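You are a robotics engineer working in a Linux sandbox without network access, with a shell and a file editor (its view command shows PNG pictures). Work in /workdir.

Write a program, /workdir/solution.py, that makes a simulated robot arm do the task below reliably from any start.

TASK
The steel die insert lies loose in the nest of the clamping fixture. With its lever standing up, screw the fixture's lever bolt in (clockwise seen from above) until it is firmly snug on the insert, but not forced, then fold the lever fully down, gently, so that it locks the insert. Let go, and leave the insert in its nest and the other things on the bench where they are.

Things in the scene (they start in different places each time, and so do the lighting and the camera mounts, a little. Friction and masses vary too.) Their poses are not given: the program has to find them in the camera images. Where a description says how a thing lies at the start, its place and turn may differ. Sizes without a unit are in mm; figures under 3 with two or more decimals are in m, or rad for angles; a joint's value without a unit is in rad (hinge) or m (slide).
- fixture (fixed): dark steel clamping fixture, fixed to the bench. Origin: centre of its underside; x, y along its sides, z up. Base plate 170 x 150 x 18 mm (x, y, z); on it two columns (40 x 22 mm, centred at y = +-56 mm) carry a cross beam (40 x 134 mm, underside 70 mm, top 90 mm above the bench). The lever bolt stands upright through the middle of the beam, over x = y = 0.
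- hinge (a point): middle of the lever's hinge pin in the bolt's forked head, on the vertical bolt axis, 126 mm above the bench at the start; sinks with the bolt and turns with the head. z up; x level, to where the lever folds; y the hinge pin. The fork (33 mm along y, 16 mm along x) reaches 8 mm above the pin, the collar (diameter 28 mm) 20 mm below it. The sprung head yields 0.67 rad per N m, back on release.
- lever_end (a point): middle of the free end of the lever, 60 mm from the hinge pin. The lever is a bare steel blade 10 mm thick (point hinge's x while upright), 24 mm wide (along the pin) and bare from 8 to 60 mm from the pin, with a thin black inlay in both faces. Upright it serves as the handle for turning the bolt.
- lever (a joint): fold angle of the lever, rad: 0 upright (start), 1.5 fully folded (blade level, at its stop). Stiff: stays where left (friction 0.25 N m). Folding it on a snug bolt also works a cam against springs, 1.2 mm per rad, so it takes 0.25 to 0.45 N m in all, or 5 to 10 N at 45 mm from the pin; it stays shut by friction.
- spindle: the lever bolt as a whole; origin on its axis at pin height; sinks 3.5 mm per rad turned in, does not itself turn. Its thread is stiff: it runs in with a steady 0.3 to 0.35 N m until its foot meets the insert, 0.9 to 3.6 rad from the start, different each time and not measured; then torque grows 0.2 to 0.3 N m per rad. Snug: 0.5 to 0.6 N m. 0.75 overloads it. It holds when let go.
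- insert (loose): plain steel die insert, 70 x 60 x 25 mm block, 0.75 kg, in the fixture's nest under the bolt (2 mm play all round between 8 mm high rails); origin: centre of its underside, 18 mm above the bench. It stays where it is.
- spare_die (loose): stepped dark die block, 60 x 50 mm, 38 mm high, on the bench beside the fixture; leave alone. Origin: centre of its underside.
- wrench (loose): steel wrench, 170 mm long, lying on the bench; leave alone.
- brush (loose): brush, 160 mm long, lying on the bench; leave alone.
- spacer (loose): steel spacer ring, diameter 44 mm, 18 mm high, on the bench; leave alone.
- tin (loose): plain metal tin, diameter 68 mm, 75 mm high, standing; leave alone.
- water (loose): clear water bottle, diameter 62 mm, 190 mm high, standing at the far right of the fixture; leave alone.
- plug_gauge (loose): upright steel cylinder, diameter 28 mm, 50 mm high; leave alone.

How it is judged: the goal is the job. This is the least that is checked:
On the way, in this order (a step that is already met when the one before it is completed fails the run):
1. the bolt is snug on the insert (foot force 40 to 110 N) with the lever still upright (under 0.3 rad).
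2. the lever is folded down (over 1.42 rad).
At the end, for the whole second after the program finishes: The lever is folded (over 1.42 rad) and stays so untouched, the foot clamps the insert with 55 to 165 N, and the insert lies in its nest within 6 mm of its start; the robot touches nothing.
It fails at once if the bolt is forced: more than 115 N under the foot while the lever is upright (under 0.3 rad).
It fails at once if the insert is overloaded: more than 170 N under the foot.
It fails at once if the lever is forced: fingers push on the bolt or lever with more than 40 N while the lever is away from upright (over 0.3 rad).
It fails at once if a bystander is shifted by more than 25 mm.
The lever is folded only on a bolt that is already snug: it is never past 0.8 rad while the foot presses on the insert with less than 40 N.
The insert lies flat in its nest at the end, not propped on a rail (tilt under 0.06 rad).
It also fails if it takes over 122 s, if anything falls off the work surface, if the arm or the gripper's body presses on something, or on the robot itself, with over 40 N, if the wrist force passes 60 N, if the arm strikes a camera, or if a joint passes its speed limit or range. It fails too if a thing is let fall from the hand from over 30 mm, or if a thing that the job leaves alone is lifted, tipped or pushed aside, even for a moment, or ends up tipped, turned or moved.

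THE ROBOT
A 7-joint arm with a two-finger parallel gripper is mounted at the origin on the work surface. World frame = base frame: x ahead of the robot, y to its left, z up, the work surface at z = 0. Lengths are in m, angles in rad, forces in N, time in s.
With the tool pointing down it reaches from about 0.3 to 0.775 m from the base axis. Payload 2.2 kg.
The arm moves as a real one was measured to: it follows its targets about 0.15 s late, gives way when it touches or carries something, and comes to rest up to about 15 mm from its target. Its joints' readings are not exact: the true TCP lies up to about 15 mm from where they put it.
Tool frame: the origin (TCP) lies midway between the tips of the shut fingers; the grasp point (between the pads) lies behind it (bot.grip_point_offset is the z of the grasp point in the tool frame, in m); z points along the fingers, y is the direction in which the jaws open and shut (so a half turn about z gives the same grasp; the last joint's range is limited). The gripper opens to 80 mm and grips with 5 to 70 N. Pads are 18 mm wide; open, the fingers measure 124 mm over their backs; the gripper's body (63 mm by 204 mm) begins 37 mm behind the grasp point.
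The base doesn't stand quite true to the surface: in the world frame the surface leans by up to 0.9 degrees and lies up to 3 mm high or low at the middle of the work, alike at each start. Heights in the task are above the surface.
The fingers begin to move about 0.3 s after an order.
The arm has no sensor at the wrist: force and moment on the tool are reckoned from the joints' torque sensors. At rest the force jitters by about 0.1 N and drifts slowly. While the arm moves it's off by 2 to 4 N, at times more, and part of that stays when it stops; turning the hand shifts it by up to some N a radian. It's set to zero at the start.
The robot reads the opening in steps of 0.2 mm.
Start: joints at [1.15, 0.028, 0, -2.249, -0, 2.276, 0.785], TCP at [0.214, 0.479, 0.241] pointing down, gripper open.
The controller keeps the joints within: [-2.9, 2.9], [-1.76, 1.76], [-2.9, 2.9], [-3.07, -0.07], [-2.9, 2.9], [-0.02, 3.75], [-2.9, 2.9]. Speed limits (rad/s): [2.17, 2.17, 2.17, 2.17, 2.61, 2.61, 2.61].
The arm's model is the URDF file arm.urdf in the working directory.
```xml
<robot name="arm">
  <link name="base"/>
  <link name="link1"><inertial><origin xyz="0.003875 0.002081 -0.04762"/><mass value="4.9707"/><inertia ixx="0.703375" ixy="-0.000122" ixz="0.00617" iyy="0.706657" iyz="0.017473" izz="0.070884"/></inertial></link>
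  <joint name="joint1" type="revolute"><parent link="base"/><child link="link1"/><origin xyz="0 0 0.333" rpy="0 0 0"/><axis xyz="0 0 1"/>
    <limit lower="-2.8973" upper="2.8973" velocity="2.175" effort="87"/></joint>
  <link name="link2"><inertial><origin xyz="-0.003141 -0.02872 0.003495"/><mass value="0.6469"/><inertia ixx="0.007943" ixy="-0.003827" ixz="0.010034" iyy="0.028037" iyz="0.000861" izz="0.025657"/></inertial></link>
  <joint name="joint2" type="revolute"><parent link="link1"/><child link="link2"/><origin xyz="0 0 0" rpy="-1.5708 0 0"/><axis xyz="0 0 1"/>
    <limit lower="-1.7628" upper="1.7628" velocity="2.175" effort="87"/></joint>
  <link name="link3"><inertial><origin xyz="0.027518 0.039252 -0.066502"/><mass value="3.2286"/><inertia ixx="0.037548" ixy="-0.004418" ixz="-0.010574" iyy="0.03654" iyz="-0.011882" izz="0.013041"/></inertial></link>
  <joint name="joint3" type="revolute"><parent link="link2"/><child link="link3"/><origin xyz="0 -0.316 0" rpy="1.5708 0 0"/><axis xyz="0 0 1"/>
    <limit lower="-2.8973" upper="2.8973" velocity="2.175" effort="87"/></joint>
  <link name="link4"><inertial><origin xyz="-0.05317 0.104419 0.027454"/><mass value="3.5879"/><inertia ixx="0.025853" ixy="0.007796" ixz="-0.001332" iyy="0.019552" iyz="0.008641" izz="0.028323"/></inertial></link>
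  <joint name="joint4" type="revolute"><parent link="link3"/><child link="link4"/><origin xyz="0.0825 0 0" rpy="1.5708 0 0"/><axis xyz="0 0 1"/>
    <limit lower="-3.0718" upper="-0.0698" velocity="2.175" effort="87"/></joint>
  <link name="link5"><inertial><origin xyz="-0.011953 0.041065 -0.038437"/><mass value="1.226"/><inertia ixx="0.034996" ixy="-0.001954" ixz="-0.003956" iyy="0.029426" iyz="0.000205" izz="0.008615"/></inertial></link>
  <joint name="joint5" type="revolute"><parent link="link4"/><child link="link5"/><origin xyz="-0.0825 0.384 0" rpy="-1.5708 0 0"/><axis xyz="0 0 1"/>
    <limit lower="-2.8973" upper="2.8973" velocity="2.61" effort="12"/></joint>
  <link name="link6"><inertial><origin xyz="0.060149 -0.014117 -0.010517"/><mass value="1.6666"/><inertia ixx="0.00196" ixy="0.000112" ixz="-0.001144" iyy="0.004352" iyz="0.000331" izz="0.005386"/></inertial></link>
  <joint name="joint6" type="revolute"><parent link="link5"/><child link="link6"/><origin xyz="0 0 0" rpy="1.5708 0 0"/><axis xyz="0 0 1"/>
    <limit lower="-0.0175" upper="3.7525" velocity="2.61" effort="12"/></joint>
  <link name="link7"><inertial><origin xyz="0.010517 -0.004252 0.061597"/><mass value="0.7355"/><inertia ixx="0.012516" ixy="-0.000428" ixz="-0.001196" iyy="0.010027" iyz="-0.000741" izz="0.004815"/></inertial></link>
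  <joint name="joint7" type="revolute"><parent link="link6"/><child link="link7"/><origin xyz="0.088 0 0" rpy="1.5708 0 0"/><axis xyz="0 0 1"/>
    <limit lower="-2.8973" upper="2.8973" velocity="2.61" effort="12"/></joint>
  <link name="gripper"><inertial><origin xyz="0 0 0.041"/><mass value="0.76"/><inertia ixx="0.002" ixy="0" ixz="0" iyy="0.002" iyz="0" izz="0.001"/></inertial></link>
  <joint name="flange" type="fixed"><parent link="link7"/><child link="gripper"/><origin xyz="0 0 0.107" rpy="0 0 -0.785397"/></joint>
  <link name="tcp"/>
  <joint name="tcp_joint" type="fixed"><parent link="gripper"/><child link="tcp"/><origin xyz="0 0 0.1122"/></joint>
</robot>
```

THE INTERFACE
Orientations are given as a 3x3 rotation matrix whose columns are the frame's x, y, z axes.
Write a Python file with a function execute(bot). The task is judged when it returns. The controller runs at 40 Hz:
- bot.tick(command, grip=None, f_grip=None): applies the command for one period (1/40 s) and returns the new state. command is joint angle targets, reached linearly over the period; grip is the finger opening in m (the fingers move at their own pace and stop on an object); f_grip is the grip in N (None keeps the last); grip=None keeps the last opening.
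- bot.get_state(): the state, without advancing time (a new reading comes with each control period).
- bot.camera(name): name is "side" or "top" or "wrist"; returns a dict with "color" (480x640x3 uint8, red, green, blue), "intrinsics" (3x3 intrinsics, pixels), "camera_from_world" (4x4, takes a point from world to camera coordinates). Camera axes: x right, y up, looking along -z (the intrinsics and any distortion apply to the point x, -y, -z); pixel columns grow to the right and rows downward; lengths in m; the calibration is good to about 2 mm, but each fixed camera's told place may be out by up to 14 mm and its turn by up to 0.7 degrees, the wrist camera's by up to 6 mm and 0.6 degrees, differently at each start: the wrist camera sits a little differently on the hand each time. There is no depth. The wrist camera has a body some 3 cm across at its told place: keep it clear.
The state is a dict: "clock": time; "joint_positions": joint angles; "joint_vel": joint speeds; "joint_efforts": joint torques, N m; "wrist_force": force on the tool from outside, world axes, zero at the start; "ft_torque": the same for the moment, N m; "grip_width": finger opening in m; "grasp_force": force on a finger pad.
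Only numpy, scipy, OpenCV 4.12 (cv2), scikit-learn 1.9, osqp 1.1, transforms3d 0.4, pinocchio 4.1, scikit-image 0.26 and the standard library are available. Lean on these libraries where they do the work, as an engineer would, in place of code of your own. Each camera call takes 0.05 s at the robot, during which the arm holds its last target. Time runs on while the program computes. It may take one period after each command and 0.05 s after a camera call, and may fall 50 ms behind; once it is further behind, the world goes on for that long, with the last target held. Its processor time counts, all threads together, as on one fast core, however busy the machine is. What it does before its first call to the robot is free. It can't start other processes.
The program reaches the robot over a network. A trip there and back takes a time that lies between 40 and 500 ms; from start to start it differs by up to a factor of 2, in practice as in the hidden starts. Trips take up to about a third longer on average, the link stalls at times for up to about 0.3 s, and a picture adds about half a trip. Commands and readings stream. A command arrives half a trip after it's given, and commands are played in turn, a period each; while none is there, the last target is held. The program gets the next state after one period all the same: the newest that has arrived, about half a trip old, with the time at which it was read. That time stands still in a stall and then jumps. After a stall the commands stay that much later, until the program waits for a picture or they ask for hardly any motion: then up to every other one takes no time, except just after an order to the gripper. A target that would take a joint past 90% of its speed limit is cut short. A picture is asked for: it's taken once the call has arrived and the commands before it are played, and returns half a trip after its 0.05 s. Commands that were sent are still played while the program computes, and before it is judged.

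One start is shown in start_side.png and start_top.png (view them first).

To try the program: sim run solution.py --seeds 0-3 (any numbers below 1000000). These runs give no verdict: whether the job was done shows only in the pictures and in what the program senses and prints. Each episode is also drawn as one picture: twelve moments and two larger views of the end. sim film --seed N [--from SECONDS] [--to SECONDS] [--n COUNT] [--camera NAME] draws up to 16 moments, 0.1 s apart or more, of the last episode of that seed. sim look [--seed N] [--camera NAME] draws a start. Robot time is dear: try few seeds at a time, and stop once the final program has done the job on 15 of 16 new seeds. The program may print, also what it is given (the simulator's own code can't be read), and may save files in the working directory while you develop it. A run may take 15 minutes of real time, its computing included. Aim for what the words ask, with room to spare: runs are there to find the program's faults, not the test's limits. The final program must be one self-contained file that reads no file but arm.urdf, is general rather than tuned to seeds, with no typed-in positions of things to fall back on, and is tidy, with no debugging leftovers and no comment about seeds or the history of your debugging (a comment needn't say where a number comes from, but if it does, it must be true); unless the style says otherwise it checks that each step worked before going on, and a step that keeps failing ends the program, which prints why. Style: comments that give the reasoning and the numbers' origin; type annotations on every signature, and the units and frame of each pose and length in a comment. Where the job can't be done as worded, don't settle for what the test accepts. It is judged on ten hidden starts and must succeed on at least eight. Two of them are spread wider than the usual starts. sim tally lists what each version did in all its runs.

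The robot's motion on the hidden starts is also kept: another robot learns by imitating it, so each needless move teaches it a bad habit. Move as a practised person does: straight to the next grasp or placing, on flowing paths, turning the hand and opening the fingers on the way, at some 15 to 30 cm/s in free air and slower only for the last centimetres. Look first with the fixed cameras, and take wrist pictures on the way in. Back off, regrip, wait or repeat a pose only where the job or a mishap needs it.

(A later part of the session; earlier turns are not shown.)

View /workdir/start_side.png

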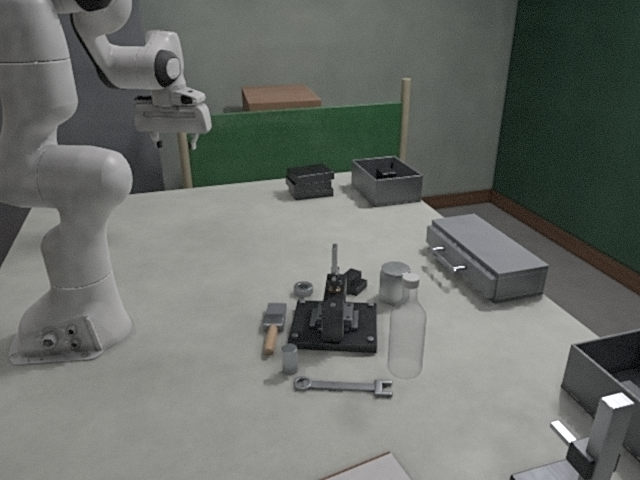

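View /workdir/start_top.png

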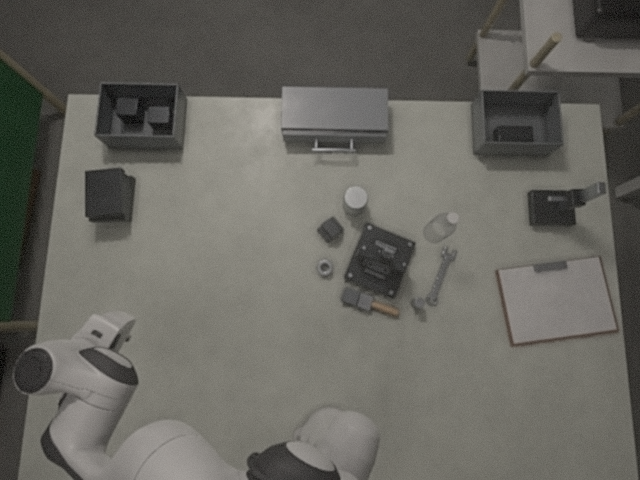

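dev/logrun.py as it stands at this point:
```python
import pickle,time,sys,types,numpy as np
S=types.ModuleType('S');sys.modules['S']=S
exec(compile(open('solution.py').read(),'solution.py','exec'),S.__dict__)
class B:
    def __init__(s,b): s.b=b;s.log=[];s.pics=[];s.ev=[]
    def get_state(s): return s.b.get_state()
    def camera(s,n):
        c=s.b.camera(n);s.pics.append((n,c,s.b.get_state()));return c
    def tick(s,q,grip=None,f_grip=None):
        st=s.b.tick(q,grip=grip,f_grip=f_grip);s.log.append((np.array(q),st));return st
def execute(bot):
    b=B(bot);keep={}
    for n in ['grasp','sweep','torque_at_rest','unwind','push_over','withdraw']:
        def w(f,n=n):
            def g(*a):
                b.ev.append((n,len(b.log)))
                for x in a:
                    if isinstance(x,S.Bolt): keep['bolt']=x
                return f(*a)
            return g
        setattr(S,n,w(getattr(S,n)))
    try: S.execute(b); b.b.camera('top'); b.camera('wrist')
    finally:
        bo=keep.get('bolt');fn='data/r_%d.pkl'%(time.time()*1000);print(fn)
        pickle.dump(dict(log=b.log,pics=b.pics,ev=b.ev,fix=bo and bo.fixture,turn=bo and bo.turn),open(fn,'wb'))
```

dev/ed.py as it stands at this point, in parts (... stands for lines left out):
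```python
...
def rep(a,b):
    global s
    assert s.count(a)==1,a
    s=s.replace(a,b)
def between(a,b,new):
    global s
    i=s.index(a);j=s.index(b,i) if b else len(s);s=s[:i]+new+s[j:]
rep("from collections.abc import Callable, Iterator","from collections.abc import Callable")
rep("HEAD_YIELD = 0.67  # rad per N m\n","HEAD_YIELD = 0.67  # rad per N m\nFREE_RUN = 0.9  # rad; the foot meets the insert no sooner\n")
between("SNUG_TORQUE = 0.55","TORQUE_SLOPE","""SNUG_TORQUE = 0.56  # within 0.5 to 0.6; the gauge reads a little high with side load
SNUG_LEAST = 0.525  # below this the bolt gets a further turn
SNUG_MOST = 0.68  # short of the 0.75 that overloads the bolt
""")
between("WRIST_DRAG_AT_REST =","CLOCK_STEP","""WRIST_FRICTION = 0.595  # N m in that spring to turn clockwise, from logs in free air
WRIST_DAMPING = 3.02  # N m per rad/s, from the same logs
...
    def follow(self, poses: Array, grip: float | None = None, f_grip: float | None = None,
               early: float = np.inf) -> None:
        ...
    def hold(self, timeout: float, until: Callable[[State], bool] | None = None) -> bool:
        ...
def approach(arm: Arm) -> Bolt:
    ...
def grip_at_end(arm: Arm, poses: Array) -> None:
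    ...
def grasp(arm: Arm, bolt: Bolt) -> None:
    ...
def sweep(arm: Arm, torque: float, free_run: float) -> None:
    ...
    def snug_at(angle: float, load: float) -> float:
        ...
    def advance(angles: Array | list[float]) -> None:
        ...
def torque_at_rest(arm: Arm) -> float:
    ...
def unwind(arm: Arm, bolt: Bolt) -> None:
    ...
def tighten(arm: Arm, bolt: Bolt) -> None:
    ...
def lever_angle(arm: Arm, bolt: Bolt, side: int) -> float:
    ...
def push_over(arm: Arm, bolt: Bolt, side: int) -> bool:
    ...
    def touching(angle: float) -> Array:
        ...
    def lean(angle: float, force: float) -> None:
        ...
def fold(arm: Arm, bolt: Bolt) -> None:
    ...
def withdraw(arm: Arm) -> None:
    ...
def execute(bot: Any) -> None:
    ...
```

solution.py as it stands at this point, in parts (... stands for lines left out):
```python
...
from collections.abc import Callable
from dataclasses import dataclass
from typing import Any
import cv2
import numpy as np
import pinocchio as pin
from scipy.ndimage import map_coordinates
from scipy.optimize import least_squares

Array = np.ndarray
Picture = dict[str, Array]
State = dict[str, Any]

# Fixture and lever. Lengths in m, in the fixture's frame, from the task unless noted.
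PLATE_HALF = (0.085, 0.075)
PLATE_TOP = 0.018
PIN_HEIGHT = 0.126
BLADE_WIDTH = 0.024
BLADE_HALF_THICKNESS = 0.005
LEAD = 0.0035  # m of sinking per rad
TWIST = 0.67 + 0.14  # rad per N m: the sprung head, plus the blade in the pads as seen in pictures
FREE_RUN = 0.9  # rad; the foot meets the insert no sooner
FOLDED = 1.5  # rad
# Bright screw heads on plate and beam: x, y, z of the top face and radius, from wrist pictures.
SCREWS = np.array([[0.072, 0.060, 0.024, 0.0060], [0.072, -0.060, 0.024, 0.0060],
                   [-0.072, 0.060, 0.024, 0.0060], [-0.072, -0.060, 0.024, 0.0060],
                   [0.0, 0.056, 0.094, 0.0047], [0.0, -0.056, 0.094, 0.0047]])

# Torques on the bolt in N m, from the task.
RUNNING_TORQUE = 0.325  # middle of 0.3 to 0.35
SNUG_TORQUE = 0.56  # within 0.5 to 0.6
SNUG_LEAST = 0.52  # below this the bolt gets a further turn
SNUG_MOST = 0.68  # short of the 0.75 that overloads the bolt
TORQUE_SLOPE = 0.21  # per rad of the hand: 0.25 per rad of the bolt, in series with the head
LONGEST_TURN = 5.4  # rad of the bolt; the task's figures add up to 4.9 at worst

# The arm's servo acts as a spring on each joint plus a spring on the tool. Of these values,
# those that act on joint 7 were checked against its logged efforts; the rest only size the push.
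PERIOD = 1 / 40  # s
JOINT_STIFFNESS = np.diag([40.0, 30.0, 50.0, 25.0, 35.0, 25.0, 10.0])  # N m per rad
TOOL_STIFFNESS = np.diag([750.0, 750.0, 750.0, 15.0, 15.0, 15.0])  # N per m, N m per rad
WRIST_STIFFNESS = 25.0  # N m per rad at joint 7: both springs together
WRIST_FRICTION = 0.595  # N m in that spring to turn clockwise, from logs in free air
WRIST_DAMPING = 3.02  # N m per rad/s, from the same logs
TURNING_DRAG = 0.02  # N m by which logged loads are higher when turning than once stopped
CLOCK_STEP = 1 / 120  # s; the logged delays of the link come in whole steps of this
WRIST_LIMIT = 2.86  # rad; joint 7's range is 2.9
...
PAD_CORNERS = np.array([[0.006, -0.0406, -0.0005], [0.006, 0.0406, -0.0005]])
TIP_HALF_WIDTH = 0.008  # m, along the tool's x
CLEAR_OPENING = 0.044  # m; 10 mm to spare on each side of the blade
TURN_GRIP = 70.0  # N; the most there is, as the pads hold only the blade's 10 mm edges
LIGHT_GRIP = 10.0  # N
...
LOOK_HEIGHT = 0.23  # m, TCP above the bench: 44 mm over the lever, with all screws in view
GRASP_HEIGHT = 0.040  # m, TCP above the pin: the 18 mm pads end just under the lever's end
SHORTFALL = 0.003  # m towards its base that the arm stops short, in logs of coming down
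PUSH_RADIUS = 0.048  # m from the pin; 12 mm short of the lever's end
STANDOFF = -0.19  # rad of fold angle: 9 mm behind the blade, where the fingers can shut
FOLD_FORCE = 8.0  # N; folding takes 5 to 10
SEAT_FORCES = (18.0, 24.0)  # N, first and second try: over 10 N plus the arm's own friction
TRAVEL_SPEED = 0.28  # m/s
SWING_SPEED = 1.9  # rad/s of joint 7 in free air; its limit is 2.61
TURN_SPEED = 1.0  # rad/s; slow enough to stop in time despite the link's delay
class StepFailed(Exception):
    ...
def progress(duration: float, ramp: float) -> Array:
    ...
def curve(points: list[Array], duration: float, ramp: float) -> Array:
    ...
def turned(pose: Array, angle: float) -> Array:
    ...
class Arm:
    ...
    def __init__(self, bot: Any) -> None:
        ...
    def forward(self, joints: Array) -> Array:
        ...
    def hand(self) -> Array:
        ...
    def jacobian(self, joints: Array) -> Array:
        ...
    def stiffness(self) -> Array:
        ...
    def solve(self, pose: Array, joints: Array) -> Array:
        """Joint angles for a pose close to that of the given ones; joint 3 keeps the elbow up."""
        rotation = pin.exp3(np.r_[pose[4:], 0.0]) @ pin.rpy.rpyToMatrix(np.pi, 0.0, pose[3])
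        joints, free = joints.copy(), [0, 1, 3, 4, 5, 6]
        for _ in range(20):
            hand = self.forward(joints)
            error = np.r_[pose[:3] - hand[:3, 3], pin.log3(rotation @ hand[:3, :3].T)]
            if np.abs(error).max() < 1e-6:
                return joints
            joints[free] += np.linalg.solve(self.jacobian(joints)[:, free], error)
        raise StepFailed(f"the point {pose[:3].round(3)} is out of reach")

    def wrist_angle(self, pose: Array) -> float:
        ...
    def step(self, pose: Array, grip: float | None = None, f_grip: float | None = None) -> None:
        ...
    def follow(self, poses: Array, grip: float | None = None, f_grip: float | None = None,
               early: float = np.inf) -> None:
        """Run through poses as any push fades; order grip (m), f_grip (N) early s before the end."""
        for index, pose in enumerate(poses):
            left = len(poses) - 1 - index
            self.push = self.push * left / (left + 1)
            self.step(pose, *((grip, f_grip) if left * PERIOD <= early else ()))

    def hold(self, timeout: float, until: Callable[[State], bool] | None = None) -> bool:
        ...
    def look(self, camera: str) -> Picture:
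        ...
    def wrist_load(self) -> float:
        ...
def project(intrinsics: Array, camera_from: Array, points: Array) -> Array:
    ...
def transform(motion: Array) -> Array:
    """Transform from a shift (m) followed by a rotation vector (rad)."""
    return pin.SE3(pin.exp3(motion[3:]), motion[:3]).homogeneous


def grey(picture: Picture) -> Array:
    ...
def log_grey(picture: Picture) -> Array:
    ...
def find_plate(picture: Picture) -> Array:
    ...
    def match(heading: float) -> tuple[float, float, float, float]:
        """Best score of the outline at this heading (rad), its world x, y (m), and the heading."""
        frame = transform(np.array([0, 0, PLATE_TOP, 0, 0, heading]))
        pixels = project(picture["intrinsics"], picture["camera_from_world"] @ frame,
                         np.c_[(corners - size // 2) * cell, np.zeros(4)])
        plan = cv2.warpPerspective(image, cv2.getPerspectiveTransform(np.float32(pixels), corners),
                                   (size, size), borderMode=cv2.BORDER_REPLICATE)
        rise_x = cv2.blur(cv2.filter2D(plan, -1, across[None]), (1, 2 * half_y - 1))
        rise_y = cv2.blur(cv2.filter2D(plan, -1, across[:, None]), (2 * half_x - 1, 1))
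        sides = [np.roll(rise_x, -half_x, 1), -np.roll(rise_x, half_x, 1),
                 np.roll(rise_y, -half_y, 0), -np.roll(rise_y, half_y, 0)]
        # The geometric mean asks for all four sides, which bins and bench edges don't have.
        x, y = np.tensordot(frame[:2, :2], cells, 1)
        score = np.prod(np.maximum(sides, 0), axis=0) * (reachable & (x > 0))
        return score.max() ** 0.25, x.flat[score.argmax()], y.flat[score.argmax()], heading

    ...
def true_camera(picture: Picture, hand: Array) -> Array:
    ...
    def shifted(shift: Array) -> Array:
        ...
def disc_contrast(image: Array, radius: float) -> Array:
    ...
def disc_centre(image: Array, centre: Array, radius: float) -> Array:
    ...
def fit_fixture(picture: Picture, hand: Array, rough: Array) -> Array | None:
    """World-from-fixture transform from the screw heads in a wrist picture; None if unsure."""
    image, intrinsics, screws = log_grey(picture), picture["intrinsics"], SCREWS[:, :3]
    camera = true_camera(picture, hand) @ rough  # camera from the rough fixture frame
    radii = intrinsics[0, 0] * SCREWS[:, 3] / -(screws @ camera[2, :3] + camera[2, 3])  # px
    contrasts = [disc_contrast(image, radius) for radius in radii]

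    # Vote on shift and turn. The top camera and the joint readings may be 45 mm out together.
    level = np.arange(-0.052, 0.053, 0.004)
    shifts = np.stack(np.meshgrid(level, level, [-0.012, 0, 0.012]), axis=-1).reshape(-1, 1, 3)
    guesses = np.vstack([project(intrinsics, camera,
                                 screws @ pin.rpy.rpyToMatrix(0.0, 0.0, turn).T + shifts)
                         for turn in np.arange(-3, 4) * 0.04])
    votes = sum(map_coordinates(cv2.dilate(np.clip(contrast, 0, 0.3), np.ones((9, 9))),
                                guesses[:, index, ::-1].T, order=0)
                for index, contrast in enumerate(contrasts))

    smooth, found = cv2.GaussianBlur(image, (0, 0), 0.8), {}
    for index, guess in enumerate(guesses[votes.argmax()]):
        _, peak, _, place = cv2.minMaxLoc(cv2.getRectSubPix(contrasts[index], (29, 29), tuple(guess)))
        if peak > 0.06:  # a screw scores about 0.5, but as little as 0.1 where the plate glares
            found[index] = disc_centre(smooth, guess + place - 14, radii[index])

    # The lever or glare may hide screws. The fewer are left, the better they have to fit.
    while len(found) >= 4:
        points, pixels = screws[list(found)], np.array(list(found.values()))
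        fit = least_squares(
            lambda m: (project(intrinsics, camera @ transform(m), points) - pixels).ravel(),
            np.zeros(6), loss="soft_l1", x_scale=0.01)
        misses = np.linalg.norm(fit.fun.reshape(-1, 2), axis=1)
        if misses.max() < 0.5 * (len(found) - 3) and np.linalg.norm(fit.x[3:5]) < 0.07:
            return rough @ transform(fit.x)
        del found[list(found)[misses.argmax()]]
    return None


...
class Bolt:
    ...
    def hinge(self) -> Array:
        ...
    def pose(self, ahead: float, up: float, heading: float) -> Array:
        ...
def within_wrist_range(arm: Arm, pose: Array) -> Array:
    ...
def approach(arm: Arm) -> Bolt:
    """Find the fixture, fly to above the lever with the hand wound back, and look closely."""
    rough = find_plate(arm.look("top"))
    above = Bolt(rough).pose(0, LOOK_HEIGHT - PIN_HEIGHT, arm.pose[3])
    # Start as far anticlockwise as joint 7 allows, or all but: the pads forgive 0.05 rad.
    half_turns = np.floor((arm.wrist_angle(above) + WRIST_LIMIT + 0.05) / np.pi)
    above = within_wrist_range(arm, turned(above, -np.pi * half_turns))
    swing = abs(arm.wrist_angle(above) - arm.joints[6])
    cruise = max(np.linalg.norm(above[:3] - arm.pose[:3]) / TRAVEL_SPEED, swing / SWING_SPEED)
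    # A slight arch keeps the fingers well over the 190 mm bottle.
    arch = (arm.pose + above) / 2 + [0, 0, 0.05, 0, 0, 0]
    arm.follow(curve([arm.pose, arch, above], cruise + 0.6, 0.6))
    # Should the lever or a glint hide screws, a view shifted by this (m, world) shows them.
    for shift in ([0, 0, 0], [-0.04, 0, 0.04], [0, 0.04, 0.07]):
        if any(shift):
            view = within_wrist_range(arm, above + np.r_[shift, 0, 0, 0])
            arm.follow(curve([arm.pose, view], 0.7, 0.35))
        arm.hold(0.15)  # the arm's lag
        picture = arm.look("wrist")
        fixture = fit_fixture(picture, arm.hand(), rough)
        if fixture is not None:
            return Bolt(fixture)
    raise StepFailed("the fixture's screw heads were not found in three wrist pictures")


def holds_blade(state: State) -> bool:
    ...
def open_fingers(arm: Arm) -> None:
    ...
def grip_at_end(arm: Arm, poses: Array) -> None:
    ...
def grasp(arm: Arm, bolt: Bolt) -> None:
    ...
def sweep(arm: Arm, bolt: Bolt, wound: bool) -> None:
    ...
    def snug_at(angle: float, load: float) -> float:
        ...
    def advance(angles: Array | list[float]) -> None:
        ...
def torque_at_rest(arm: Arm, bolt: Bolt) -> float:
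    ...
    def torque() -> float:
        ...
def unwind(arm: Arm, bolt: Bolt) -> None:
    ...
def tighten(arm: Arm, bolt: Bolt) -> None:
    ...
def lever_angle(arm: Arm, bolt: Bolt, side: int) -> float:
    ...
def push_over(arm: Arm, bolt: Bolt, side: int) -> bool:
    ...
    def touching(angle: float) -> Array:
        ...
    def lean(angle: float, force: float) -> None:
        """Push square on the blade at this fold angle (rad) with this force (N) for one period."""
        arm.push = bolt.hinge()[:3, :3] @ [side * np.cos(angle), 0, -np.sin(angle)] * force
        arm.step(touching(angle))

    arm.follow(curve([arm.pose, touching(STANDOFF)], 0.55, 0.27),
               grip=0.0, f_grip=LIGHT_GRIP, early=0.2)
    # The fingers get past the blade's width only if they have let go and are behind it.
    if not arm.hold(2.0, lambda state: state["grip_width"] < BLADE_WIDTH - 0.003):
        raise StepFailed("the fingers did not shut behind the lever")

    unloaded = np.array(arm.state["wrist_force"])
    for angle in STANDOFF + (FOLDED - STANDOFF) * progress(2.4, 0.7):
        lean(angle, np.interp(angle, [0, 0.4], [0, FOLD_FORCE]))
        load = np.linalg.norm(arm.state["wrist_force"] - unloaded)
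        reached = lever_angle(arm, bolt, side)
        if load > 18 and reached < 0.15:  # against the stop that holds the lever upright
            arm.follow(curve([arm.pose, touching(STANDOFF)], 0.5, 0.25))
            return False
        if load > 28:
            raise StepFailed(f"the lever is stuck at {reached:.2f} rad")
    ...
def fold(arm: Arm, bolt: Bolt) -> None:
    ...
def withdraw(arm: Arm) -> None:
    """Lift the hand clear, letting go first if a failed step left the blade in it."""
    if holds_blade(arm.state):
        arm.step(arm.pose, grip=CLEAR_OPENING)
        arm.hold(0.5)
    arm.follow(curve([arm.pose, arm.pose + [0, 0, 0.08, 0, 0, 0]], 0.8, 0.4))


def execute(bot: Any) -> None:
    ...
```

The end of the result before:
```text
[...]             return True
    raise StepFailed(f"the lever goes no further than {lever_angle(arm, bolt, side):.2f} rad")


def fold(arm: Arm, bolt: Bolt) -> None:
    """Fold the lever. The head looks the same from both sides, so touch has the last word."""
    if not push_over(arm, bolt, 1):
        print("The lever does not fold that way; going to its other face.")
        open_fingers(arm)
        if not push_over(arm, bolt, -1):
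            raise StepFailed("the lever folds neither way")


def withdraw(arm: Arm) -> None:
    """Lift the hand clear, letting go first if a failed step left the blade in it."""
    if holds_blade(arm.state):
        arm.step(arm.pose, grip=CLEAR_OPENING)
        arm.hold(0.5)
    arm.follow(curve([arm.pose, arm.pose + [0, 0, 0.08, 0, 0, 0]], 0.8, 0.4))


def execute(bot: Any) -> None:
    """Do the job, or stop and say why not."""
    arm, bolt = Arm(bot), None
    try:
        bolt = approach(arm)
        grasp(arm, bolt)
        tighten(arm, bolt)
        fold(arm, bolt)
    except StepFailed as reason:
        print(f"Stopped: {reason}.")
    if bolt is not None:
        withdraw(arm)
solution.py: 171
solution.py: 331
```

```bash
cd /workdir; cat > dev/ed6.py <<'E'
exec(open('dev/ed.py').read().split('rep("from coll')[0])
rep("PERIOD = 1 / 40  # s\n","")
rep("# Fixture and lever. Lengths","PERIOD = 1 / 40  # s, of the controller\n\n# Fixture and lever. Lengths")
rep("# Torques on the bolt in N m, from the task.","# Torques on the bolt in N m, chosen from the task's figures.")
rep("Transform from a shift (m) followed by a rotation vector (rad).","Transform from six numbers: its translation (m) and its rotation vector (rad).")
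rep("Joint angles for a pose close to that of the given ones; joint 3 keeps the elbow up.","Joint angles (rad) for a pose, from those of one nearby. Joint 3 stays: elbow up.")
rep("Run through poses as any push fades; order grip (m), f_grip (N) early s before the end.","Run through poses as any push fades; order grip (m, N) early s before their end.")
rep("""        # The geometric mean asks for all four sides, which bins and bench edges don't have.
        x, y = np.tensordot(frame[:2, :2], cells, 1)
""","""        x, y = np.tensordot(frame[:2, :2], cells, 1)  # m, world
        # The geometric mean asks for all four sides, so one strong edge elsewhere can't win.
""")
rep("""        _, peak, _, place = cv2.minMaxLoc(cv2.getRectSubPix(contrasts[index], (29, 29), tuple(guess)))
""","""        window = cv2.getRectSubPix(contrasts[index], (29, 29), tuple(guess))
        _, peak, _, place = cv2.minMaxLoc(window)
""")
rep("    level = np.arange(-0.052, 0.053, 0.004)\n","    level = np.arange(-0.052, 0.053, 0.004)  # m, in the rough fixture frame\n")
rep("        if load > 28:\n","        if load > 28:  # N; the lever counts as forced at 40\n")
rep('"""Lift the hand clear, letting','"""Lift the hand 0.08 m clear, letting')
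rep("A slight arch keeps","A slight arch (0.025 m at its top) keeps")
open('solution.py','w').write(s)
E
python dev/ed6.py; awk 'length>100' solution.py; sim run solution.py --seeds 1000-1007
```

```text
seed 1000: ran (17.63 s, 0.27 s of it while the program computed)
  peaks (forces smoothed over 0.04 s; joint_speed as a share of its limit): {'wrist_N': 16.51, 'joint_speed': 0.58}
  printed:
    Bolt turned in 3.70 rad, torque 0.563 N m.
    Lever folded to 1.52 rad.
seed 1001: ran (23.84 s, 0.26 s of it while the program computed)
  peaks (forces smoothed over 0.04 s; joint_speed as a share of its limit): {'wrist_N': 16.82, 'joint_speed': 0.72}
  printed:
    Bolt turned in 2.64 rad, torque 0.312 N m.
    Bolt turned in 4.30 rad, torque 0.571 N m.
    Lever folded to 1.52 rad.
seed 1002: ran (18.42 s, 0.23 s of it while the program computed)
  peaks (forces smoothed over 0.04 s; joint_speed as a share of its limit): {'wrist_N': 16.45, 'joint_speed': 0.6}
  printed:
    Bolt turned in 3.81 rad, torque 0.577 N m.
    Lever folded to 1.51 rad.
seed 1003: ran (17.82 s, 0.24 s of it while the program computed)
  peaks (forces smoothed over 0.04 s; joint_speed as a share of its limit): {'wrist_N': 15.37, 'joint_speed': 0.55}
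  printed:
    Bolt turned in 3.04 rad, torque 0.599 N m.
    Lever folded to 1.53 rad.
seed 1004: ran (18.61 s, 0.25 s of it while the program computed)
  peaks (forces smoothed over 0.04 s; joint_speed as a share of its limit): {'wrist_N': 17.85, 'joint_speed': 0.58}
  printed:
    Bolt turned in 4.58 rad, torque 0.554 N m.
    Lever folded to 1.51 rad.
seed 1005: ran (18.1 s, 0.26 s of it while the program computed)
  peaks (forces smoothed over 0.04 s; joint_speed as a share of its limit): {'wrist_N': 16.93, 'joint_speed': 0.75}
  printed:
    Bolt turned in 4.43 rad, torque 0.608 N m.
    Lever folded to 1.51 rad.
seed 1006: ran (18.17 s, 0.23 s of it while the program computed)
  peaks (forces smoothed over 0.04 s; joint_speed as a share of its limit): {'wrist_N': 17.45, 'joint_speed': 0.53}
  printed:
    Bolt turned in 3.86 rad, torque 0.581 N m.
    Lever folded to 1.50 rad.
seed 1007: ran (17.0 s, 0.17 s of it while the program computed)
  peaks (forces smoothed over 0.04 s; joint_speed as a share of its limit): {'wrist_N': 15.3, 'joint_speed': 0.57}
  printed:
    Bolt turned in 2.83 rad, torque 0.579 N m.
    Lever folded to 1.52 rad.
seed 1000 drawn, picture: /workdir/pics/film_25_1000.png
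seed 1001 drawn, picture: /workdir/pics/film_25_1001.png
seed 1002 drawn, picture: /workdir/pics/film_25_1002.png
seed 1003 drawn, picture: /workdir/pics/film_25_1003.png
seed 1004 drawn, picture: /workdir/pics/film_25_1004.png
seed 1005 drawn, picture: /workdir/pics/film_25_1005.png
seed 1006 drawn, picture: /workdir/pics/film_25_1006.png
seed 1007 drawn, picture: /workdir/pics/film_25_1007.png
8 run
```

```bash
cd /workdir; cat > dev/ends.py <<'E'
import cv2,numpy as np,glob,sys
fs=sorted(glob.glob(sys.argv[1]));ims=[cv2.resize(cv2.imread(f)[675:],None,fx=.8,fy=.8,interpolation=cv2.INTER_AREA) for f in fs]
cv2.imwrite(sys.argv[2],np.vstack([np.hstack(ims[i:i+2]) for i in range(0,len(ims),2)]))
E
python dev/ends.py 'pics/film_25_*' data/m.png
sed -i 's/^SNUG_TORQUE = 0.56  # within 0.5 to 0.6/SNUG_TORQUE = 0.55  # middle of 0.5 to 0.6/; s/^SNUG_LEAST = 0.52 /SNUG_LEAST = 0.515 /' solution.py; grep -n "^SNUG" solution.py; sim run solution.py --seeds 2000-2007
```

View /workdir/data/m.png

```text
50:SNUG_TORQUE = 0.55  # middle of 0.5 to 0.6
51:SNUG_LEAST = 0.515  # below this the bolt gets a further turn
52:SNUG_MOST = 0.68  # short of the 0.75 that overloads the bolt
seed 2000: ran (18.25 s, 0.24 s of it while the program computed)
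  peaks (forces smoothed over 0.04 s; joint_speed as a share of its limit): {'wrist_N': 16.83, 'joint_speed': 0.65}
  printed:
    Bolt turned in 4.24 rad, torque 0.547 N m.
    Lever folded to 1.51 rad.
seed 2001: ran (15.97 s, 0.23 s of it while the program computed)
  peaks (forces smoothed over 0.04 s; joint_speed as a share of its limit): {'wrist_N': 15.58, 'joint_speed': 0.64}
  printed:
    Bolt turned in 2.14 rad, torque 0.548 N m.
    Lever folded to 1.50 rad.
seed 2002: ran (6.67 s, 0.22 s of it while the program computed)
  peaks (forces smoothed over 0.04 s; joint_speed as a share of its limit): {'wrist_N': 1.51, 'joint_speed': 0.66}
  printed:
    Stopped: the fixture's screw heads were not found in three wrist pictures.
seed 2003: ran (18.23 s, 0.23 s of it while the program computed)
  peaks (forces smoothed over 0.04 s; joint_speed as a share of its limit): {'wrist_N': 15.62, 'joint_speed': 0.75}
  printed:
    Bolt turned in 4.04 rad, torque 0.576 N m.
    Lever folded to 1.52 rad.
seed 2004: ran (18.54 s, 0.27 s of it while the program computed)
  peaks (forces smoothed over 0.04 s; joint_speed as a share of its limit): {'wrist_N': 16.64, 'joint_speed': 0.63}
  printed:
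    Bolt turned in 4.30 rad, torque 0.593 N m.
    Lever folded to 1.53 rad.
seed 2005: ran (16.15 s, 0.28 s of it while the program computed)
  peaks (forces smoothed over 0.04 s; joint_speed as a share of its limit): {'wrist_N': 16.77, 'joint_speed': 0.5}
  printed:
    Bolt turned in 2.18 rad, torque 0.555 N m.
    Lever folded to 1.54 rad.
seed 2006: ran (16.72 s, 0.23 s of it while the program computed)
  peaks (forces smoothed over 0.04 s; joint_speed as a share of its limit): {'wrist_N': 15.77, 'joint_speed': 0.72}
  printed:
    Bolt turned in 2.39 rad, torque 0.541 N m.
    Lever folded to 1.52 rad.
seed 2007: ran (16.64 s, 0.28 s of it while the program computed)
  peaks (forces smoothed over 0.04 s; joint_speed as a share of its limit): {'wrist_N': 15.32, 'joint_speed': 0.59}
  printed:
    Bolt turned in 2.04 rad, torque 0.547 N m.
    Lever folded to 1.50 rad.
seed 2000 drawn, picture: /workdir/pics/film_33_2000.png
seed 2001 drawn, picture: /workdir/pics/film_33_2001.png
seed 2002 drawn, picture: /workdir/pics/film_33_2002.png
seed 2003 drawn, picture: /workdir/pics/film_33_2003.png
seed 2004 drawn, picture: /workdir/pics/film_33_2004.png
seed 2005 drawn, picture: /workdir/pics/film_33_2005.png
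seed 2006 drawn, picture: /workdir/pics/film_33_2006.png
seed 2007 drawn, picture: /workdir/pics/film_33_2007.png
8 run
```

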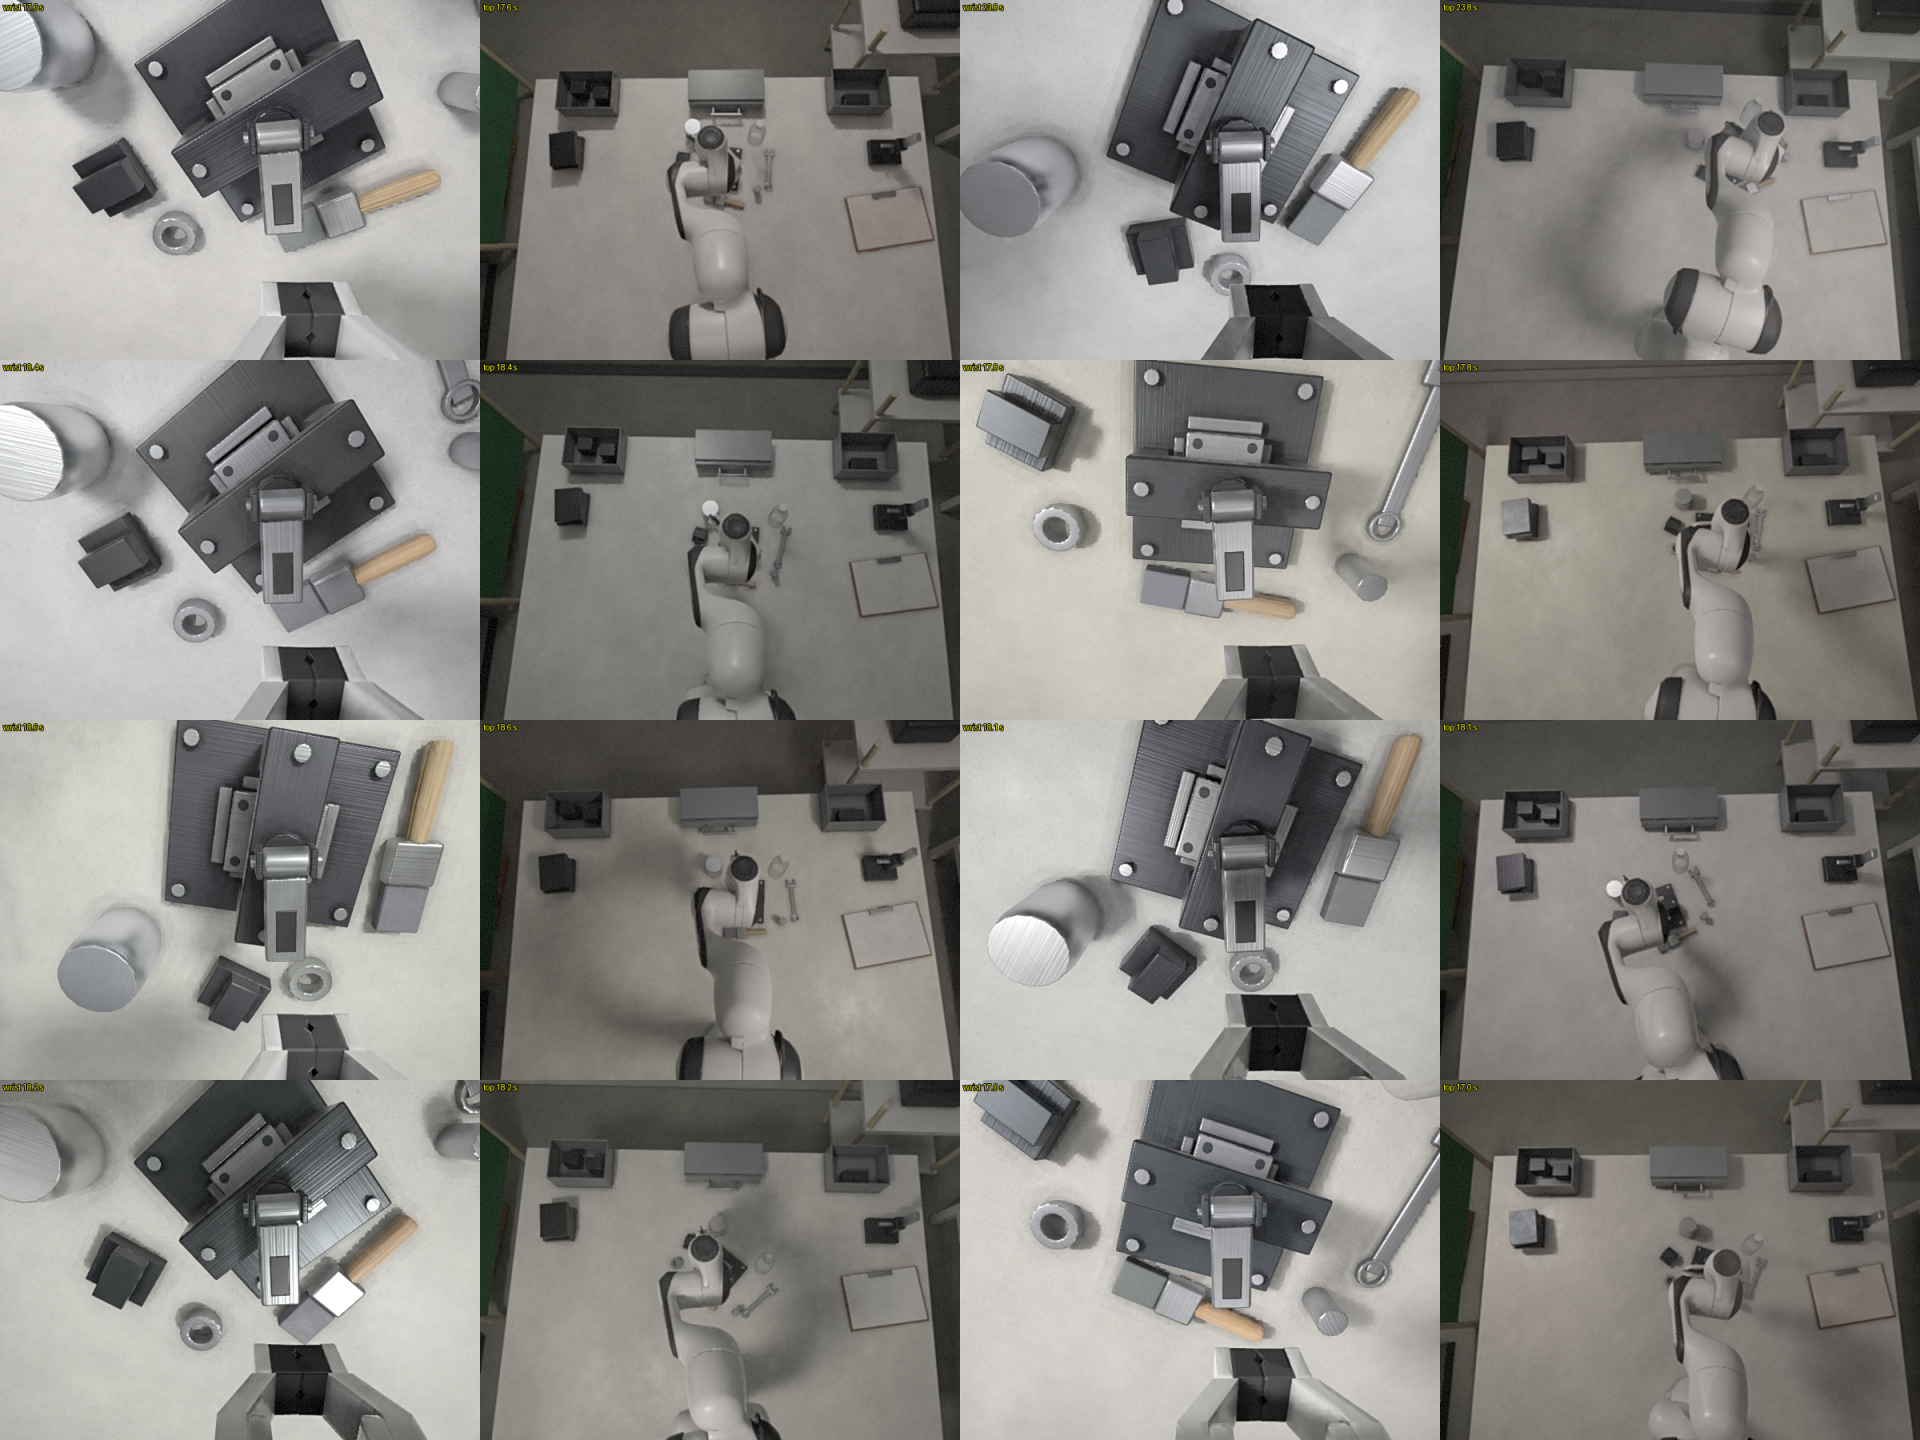

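View /workdir/pics/film_33_2002.png

```bash
cd /workdir; sim run dev/logrun.py --seeds 2002; python - <<'E'
import solution as S,pickle,glob,cv2,numpy as np
d=pickle.load(open(sorted(glob.glob('data/r_*'))[-1],'rb'));p=d['pics'][0][1];r=S.find_plate(p);print(r)
ims=[]
for n,c,s in d['pics'][:4]:
    im=c['color'][...,::-1].copy()
    for u in S.project(c['intrinsics'],c['camera_from_world']@r,S.SCREWS[:,:3]):cv2.circle(im,tuple(u.astype(int)),2,(0,0,255),-1)
    ims.append(im)
cv2.imwrite('data/m.png',np.vstack([np.hstack(ims[:2]),np.hstack(ims[2:])]))
E
```

View /workdir/data/m.png

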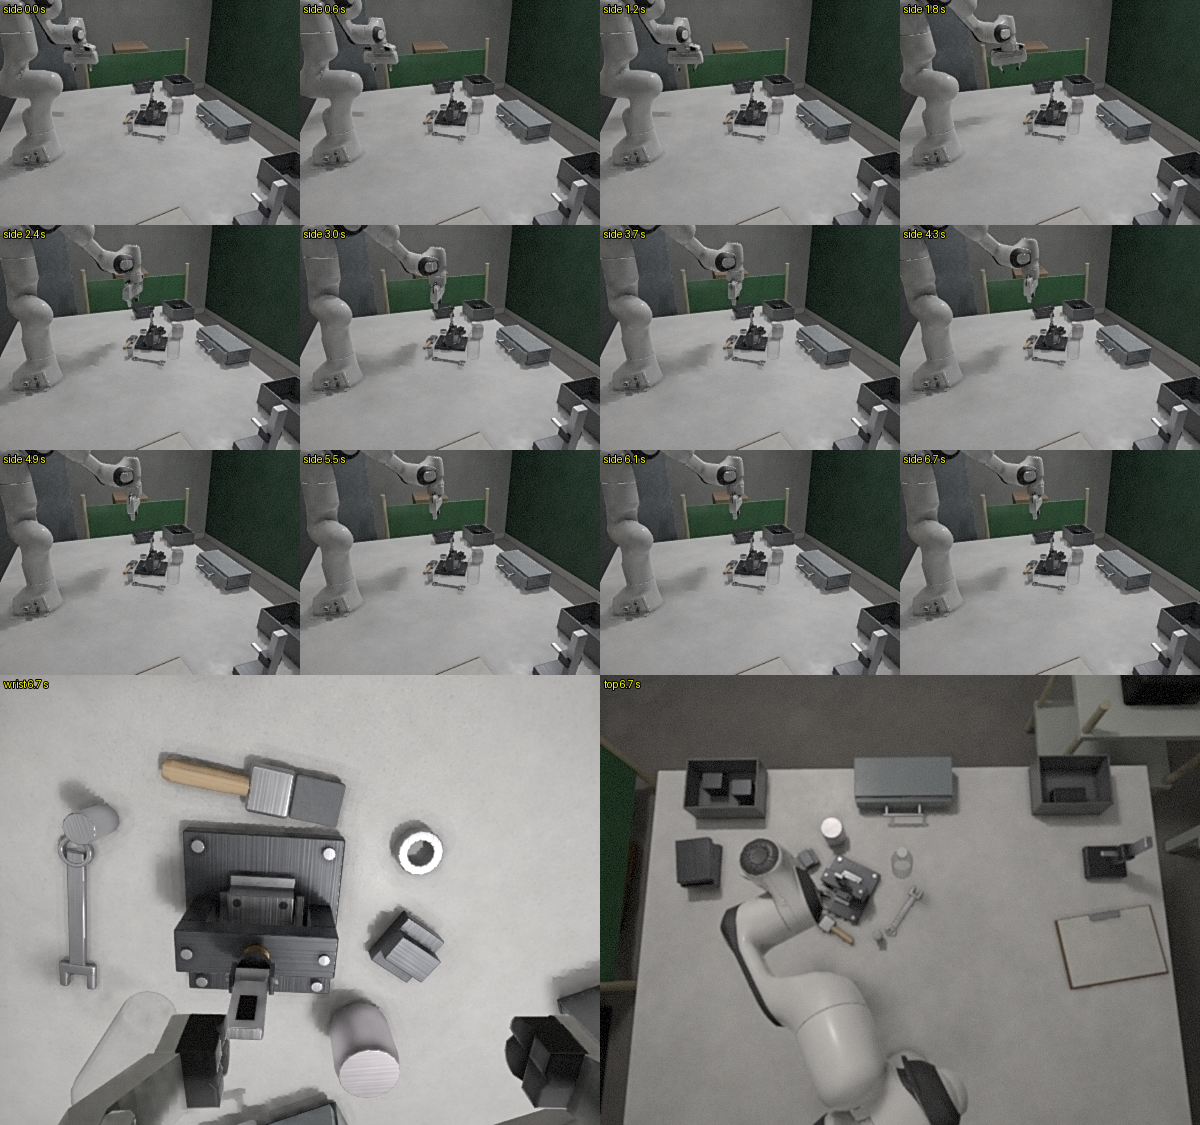

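```text
seed 2002: ran (7.32 s, 0.17 s of it while the program computed)
  peaks (forces smoothed over 0.04 s; joint_speed as a share of its limit): {'wrist_N': 1.45, 'joint_speed': 0.66}
  printed:
    Stopped: the fixture's screw heads were not found in three wrist pictures.
    data/r_1799223967993.pkl
seed 2002 drawn, picture: /workdir/pics/film_34_2002.png
1 run
[[ 0.91680311  0.39933953  0.          0.49237225]
 [-0.39933953  0.91680311 -0.          0.2163783 ]
 [-0.          0.          1.          0.        ]
 [ 0.          0.          0.          1.        ]]
```

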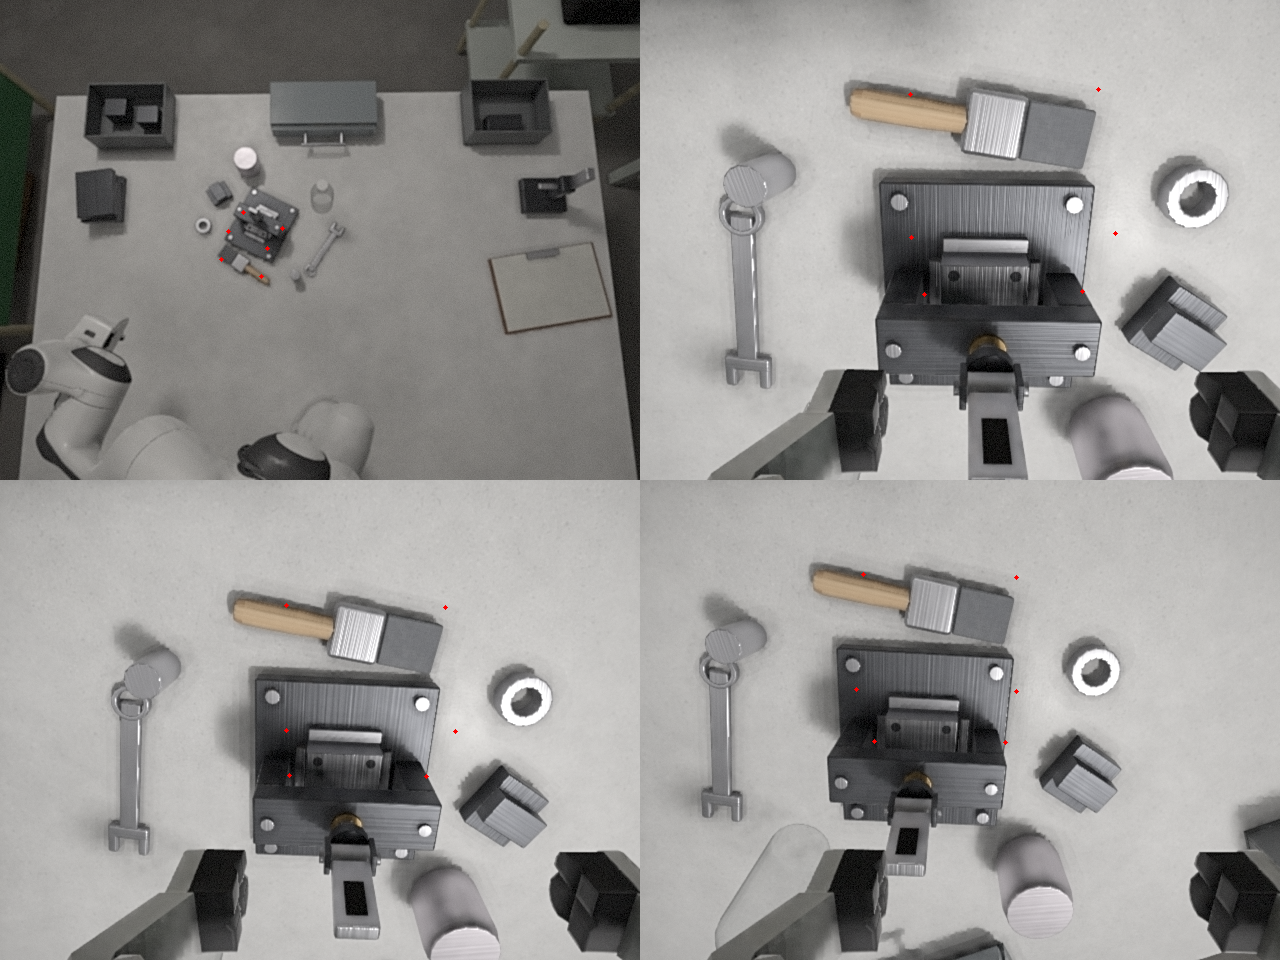

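```bash
cd /workdir; for s in $(seq 180 299); do p=$(sim look --seed $s --camera top | awk '{print $2}'); mv $p data/t/$s.png; done
cat > dev/top.py <<'E'
import sys;sys.path.insert(0,'.')
from solution import *
import pickle,glob
np.set_printoptions(precision=2,suppress=True,linewidth=200)
top=pickle.load(open(sorted(glob.glob('data/p1_*'))[0],'rb'))['pics'][0][1]
pics=[pickle.load(open(sorted(glob.glob('data/r_*'))[-1],'rb'))['pics'][0][1]]+[dict(top,color=cv2.imread(f'data/t/{i}.png')[...,::-1].copy()) for i in range(300)]
cell,size=.005,320;cells=(np.indices((size,size))[::-1]-size//2)*cell;reach=(np.hypot(*cells)>.3)&(np.hypot(*cells)<.775);corners=np.float32([[0,0],[size,0],[size,size],[0,size]]);hx,hy=17,15;across=np.float32([-1,0,1])
out=[]
for picture in pics:
    image=cv2.GaussianBlur(log_grey(picture),(0,0),.7);R=[];X=[]
    hs=np.arange(-np.pi/2,np.pi/2,.07)
    for h in hs:
        frame=transform(np.array([0,0,PLATE_TOP,0,0,h]));px=project(picture['intrinsics'],picture['camera_from_world']@frame,np.c_[(corners-size//2)*cell,np.zeros(4)])
        plan=cv2.warpPerspective(image,cv2.getPerspectiveTransform(np.float32(px),corners),(size,size),borderMode=cv2.BORDER_REPLICATE)
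        rx=cv2.blur(cv2.filter2D(plan,-1,across[None]),(1,2*hy-1));ry=cv2.blur(cv2.filter2D(plan,-1,across[:,None]),(2*hx-1,1))
        sides=[np.roll(rx,-hx,1),-np.roll(rx,hx,1),np.roll(ry,-hy,0),-np.roll(ry,hy,0)];x,y=np.tensordot(frame[:2,:2],cells,1)
        s=(np.prod(np.maximum(sides,0),0)*(reach&(x>0)))**.25
        spots=cv2.dilate(cv2.morphologyEx(plan,cv2.MORPH_TOPHAT,np.ones((4,4))),np.ones((3,3)))
        b=np.array([np.roll(spots,(a*12,c*14),(0,1)) for a in(1,-1) for c in(1,-1)])
        R.append([s,s*b.mean(0),s*b.prod(0)**.25]);X.append([x,y])
    R=np.array(R);X=np.array(X);k=np.unravel_index(R[:,2].argmax(),R[:,2].shape);x0,y0=X[k[0],:,k[1],k[2]]
    near=(np.hypot(X[:,0]-x0,X[:,1]-y0)<.03)&(np.abs(hs-hs[k[0]])<.2)[:,None,None]
    out.append([R[:,j][near].max()/R[:,j][~near].max() for j in range(3)]+[R[:,2].max(),hs[k[0]]-np.arctan2(y0,x0)])
out=np.array(out);print(out[0]);print(np.sort(out,0)[:10].T);print(out.max(0),np.median(out,0),np.argsort(out[:,2])[:8]-1)
E
python dev/top.py
```

```text
[ 0.    0.     nan   nan -3.96]
[[ 0.    0.    0.    0.    0.    0.    0.    0.    0.    0.  ]
 [ 0.    0.    0.    0.    0.    0.   -0.    0.    0.    0.  ]
 [  nan   nan   nan   nan   nan   nan   nan   nan   nan   nan]
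 [  nan   nan   nan   nan   nan   nan   nan   nan   nan   nan]
 [-4.35 -4.33 -4.3  -4.1  -4.09 -4.09 -4.09 -4.09 -4.09 -4.08]]
[ 0.    0.     nan   nan -3.93] [ 0.  0. nan nan -4.] [196 205 204 203 202 201 200 199]
/workdir/dev/top.py:20: RuntimeWarning: invalid value encountered in power
  R.append([s,s*b.mean(0),s*b.prod(0)**.25]);X.append([x,y])
```

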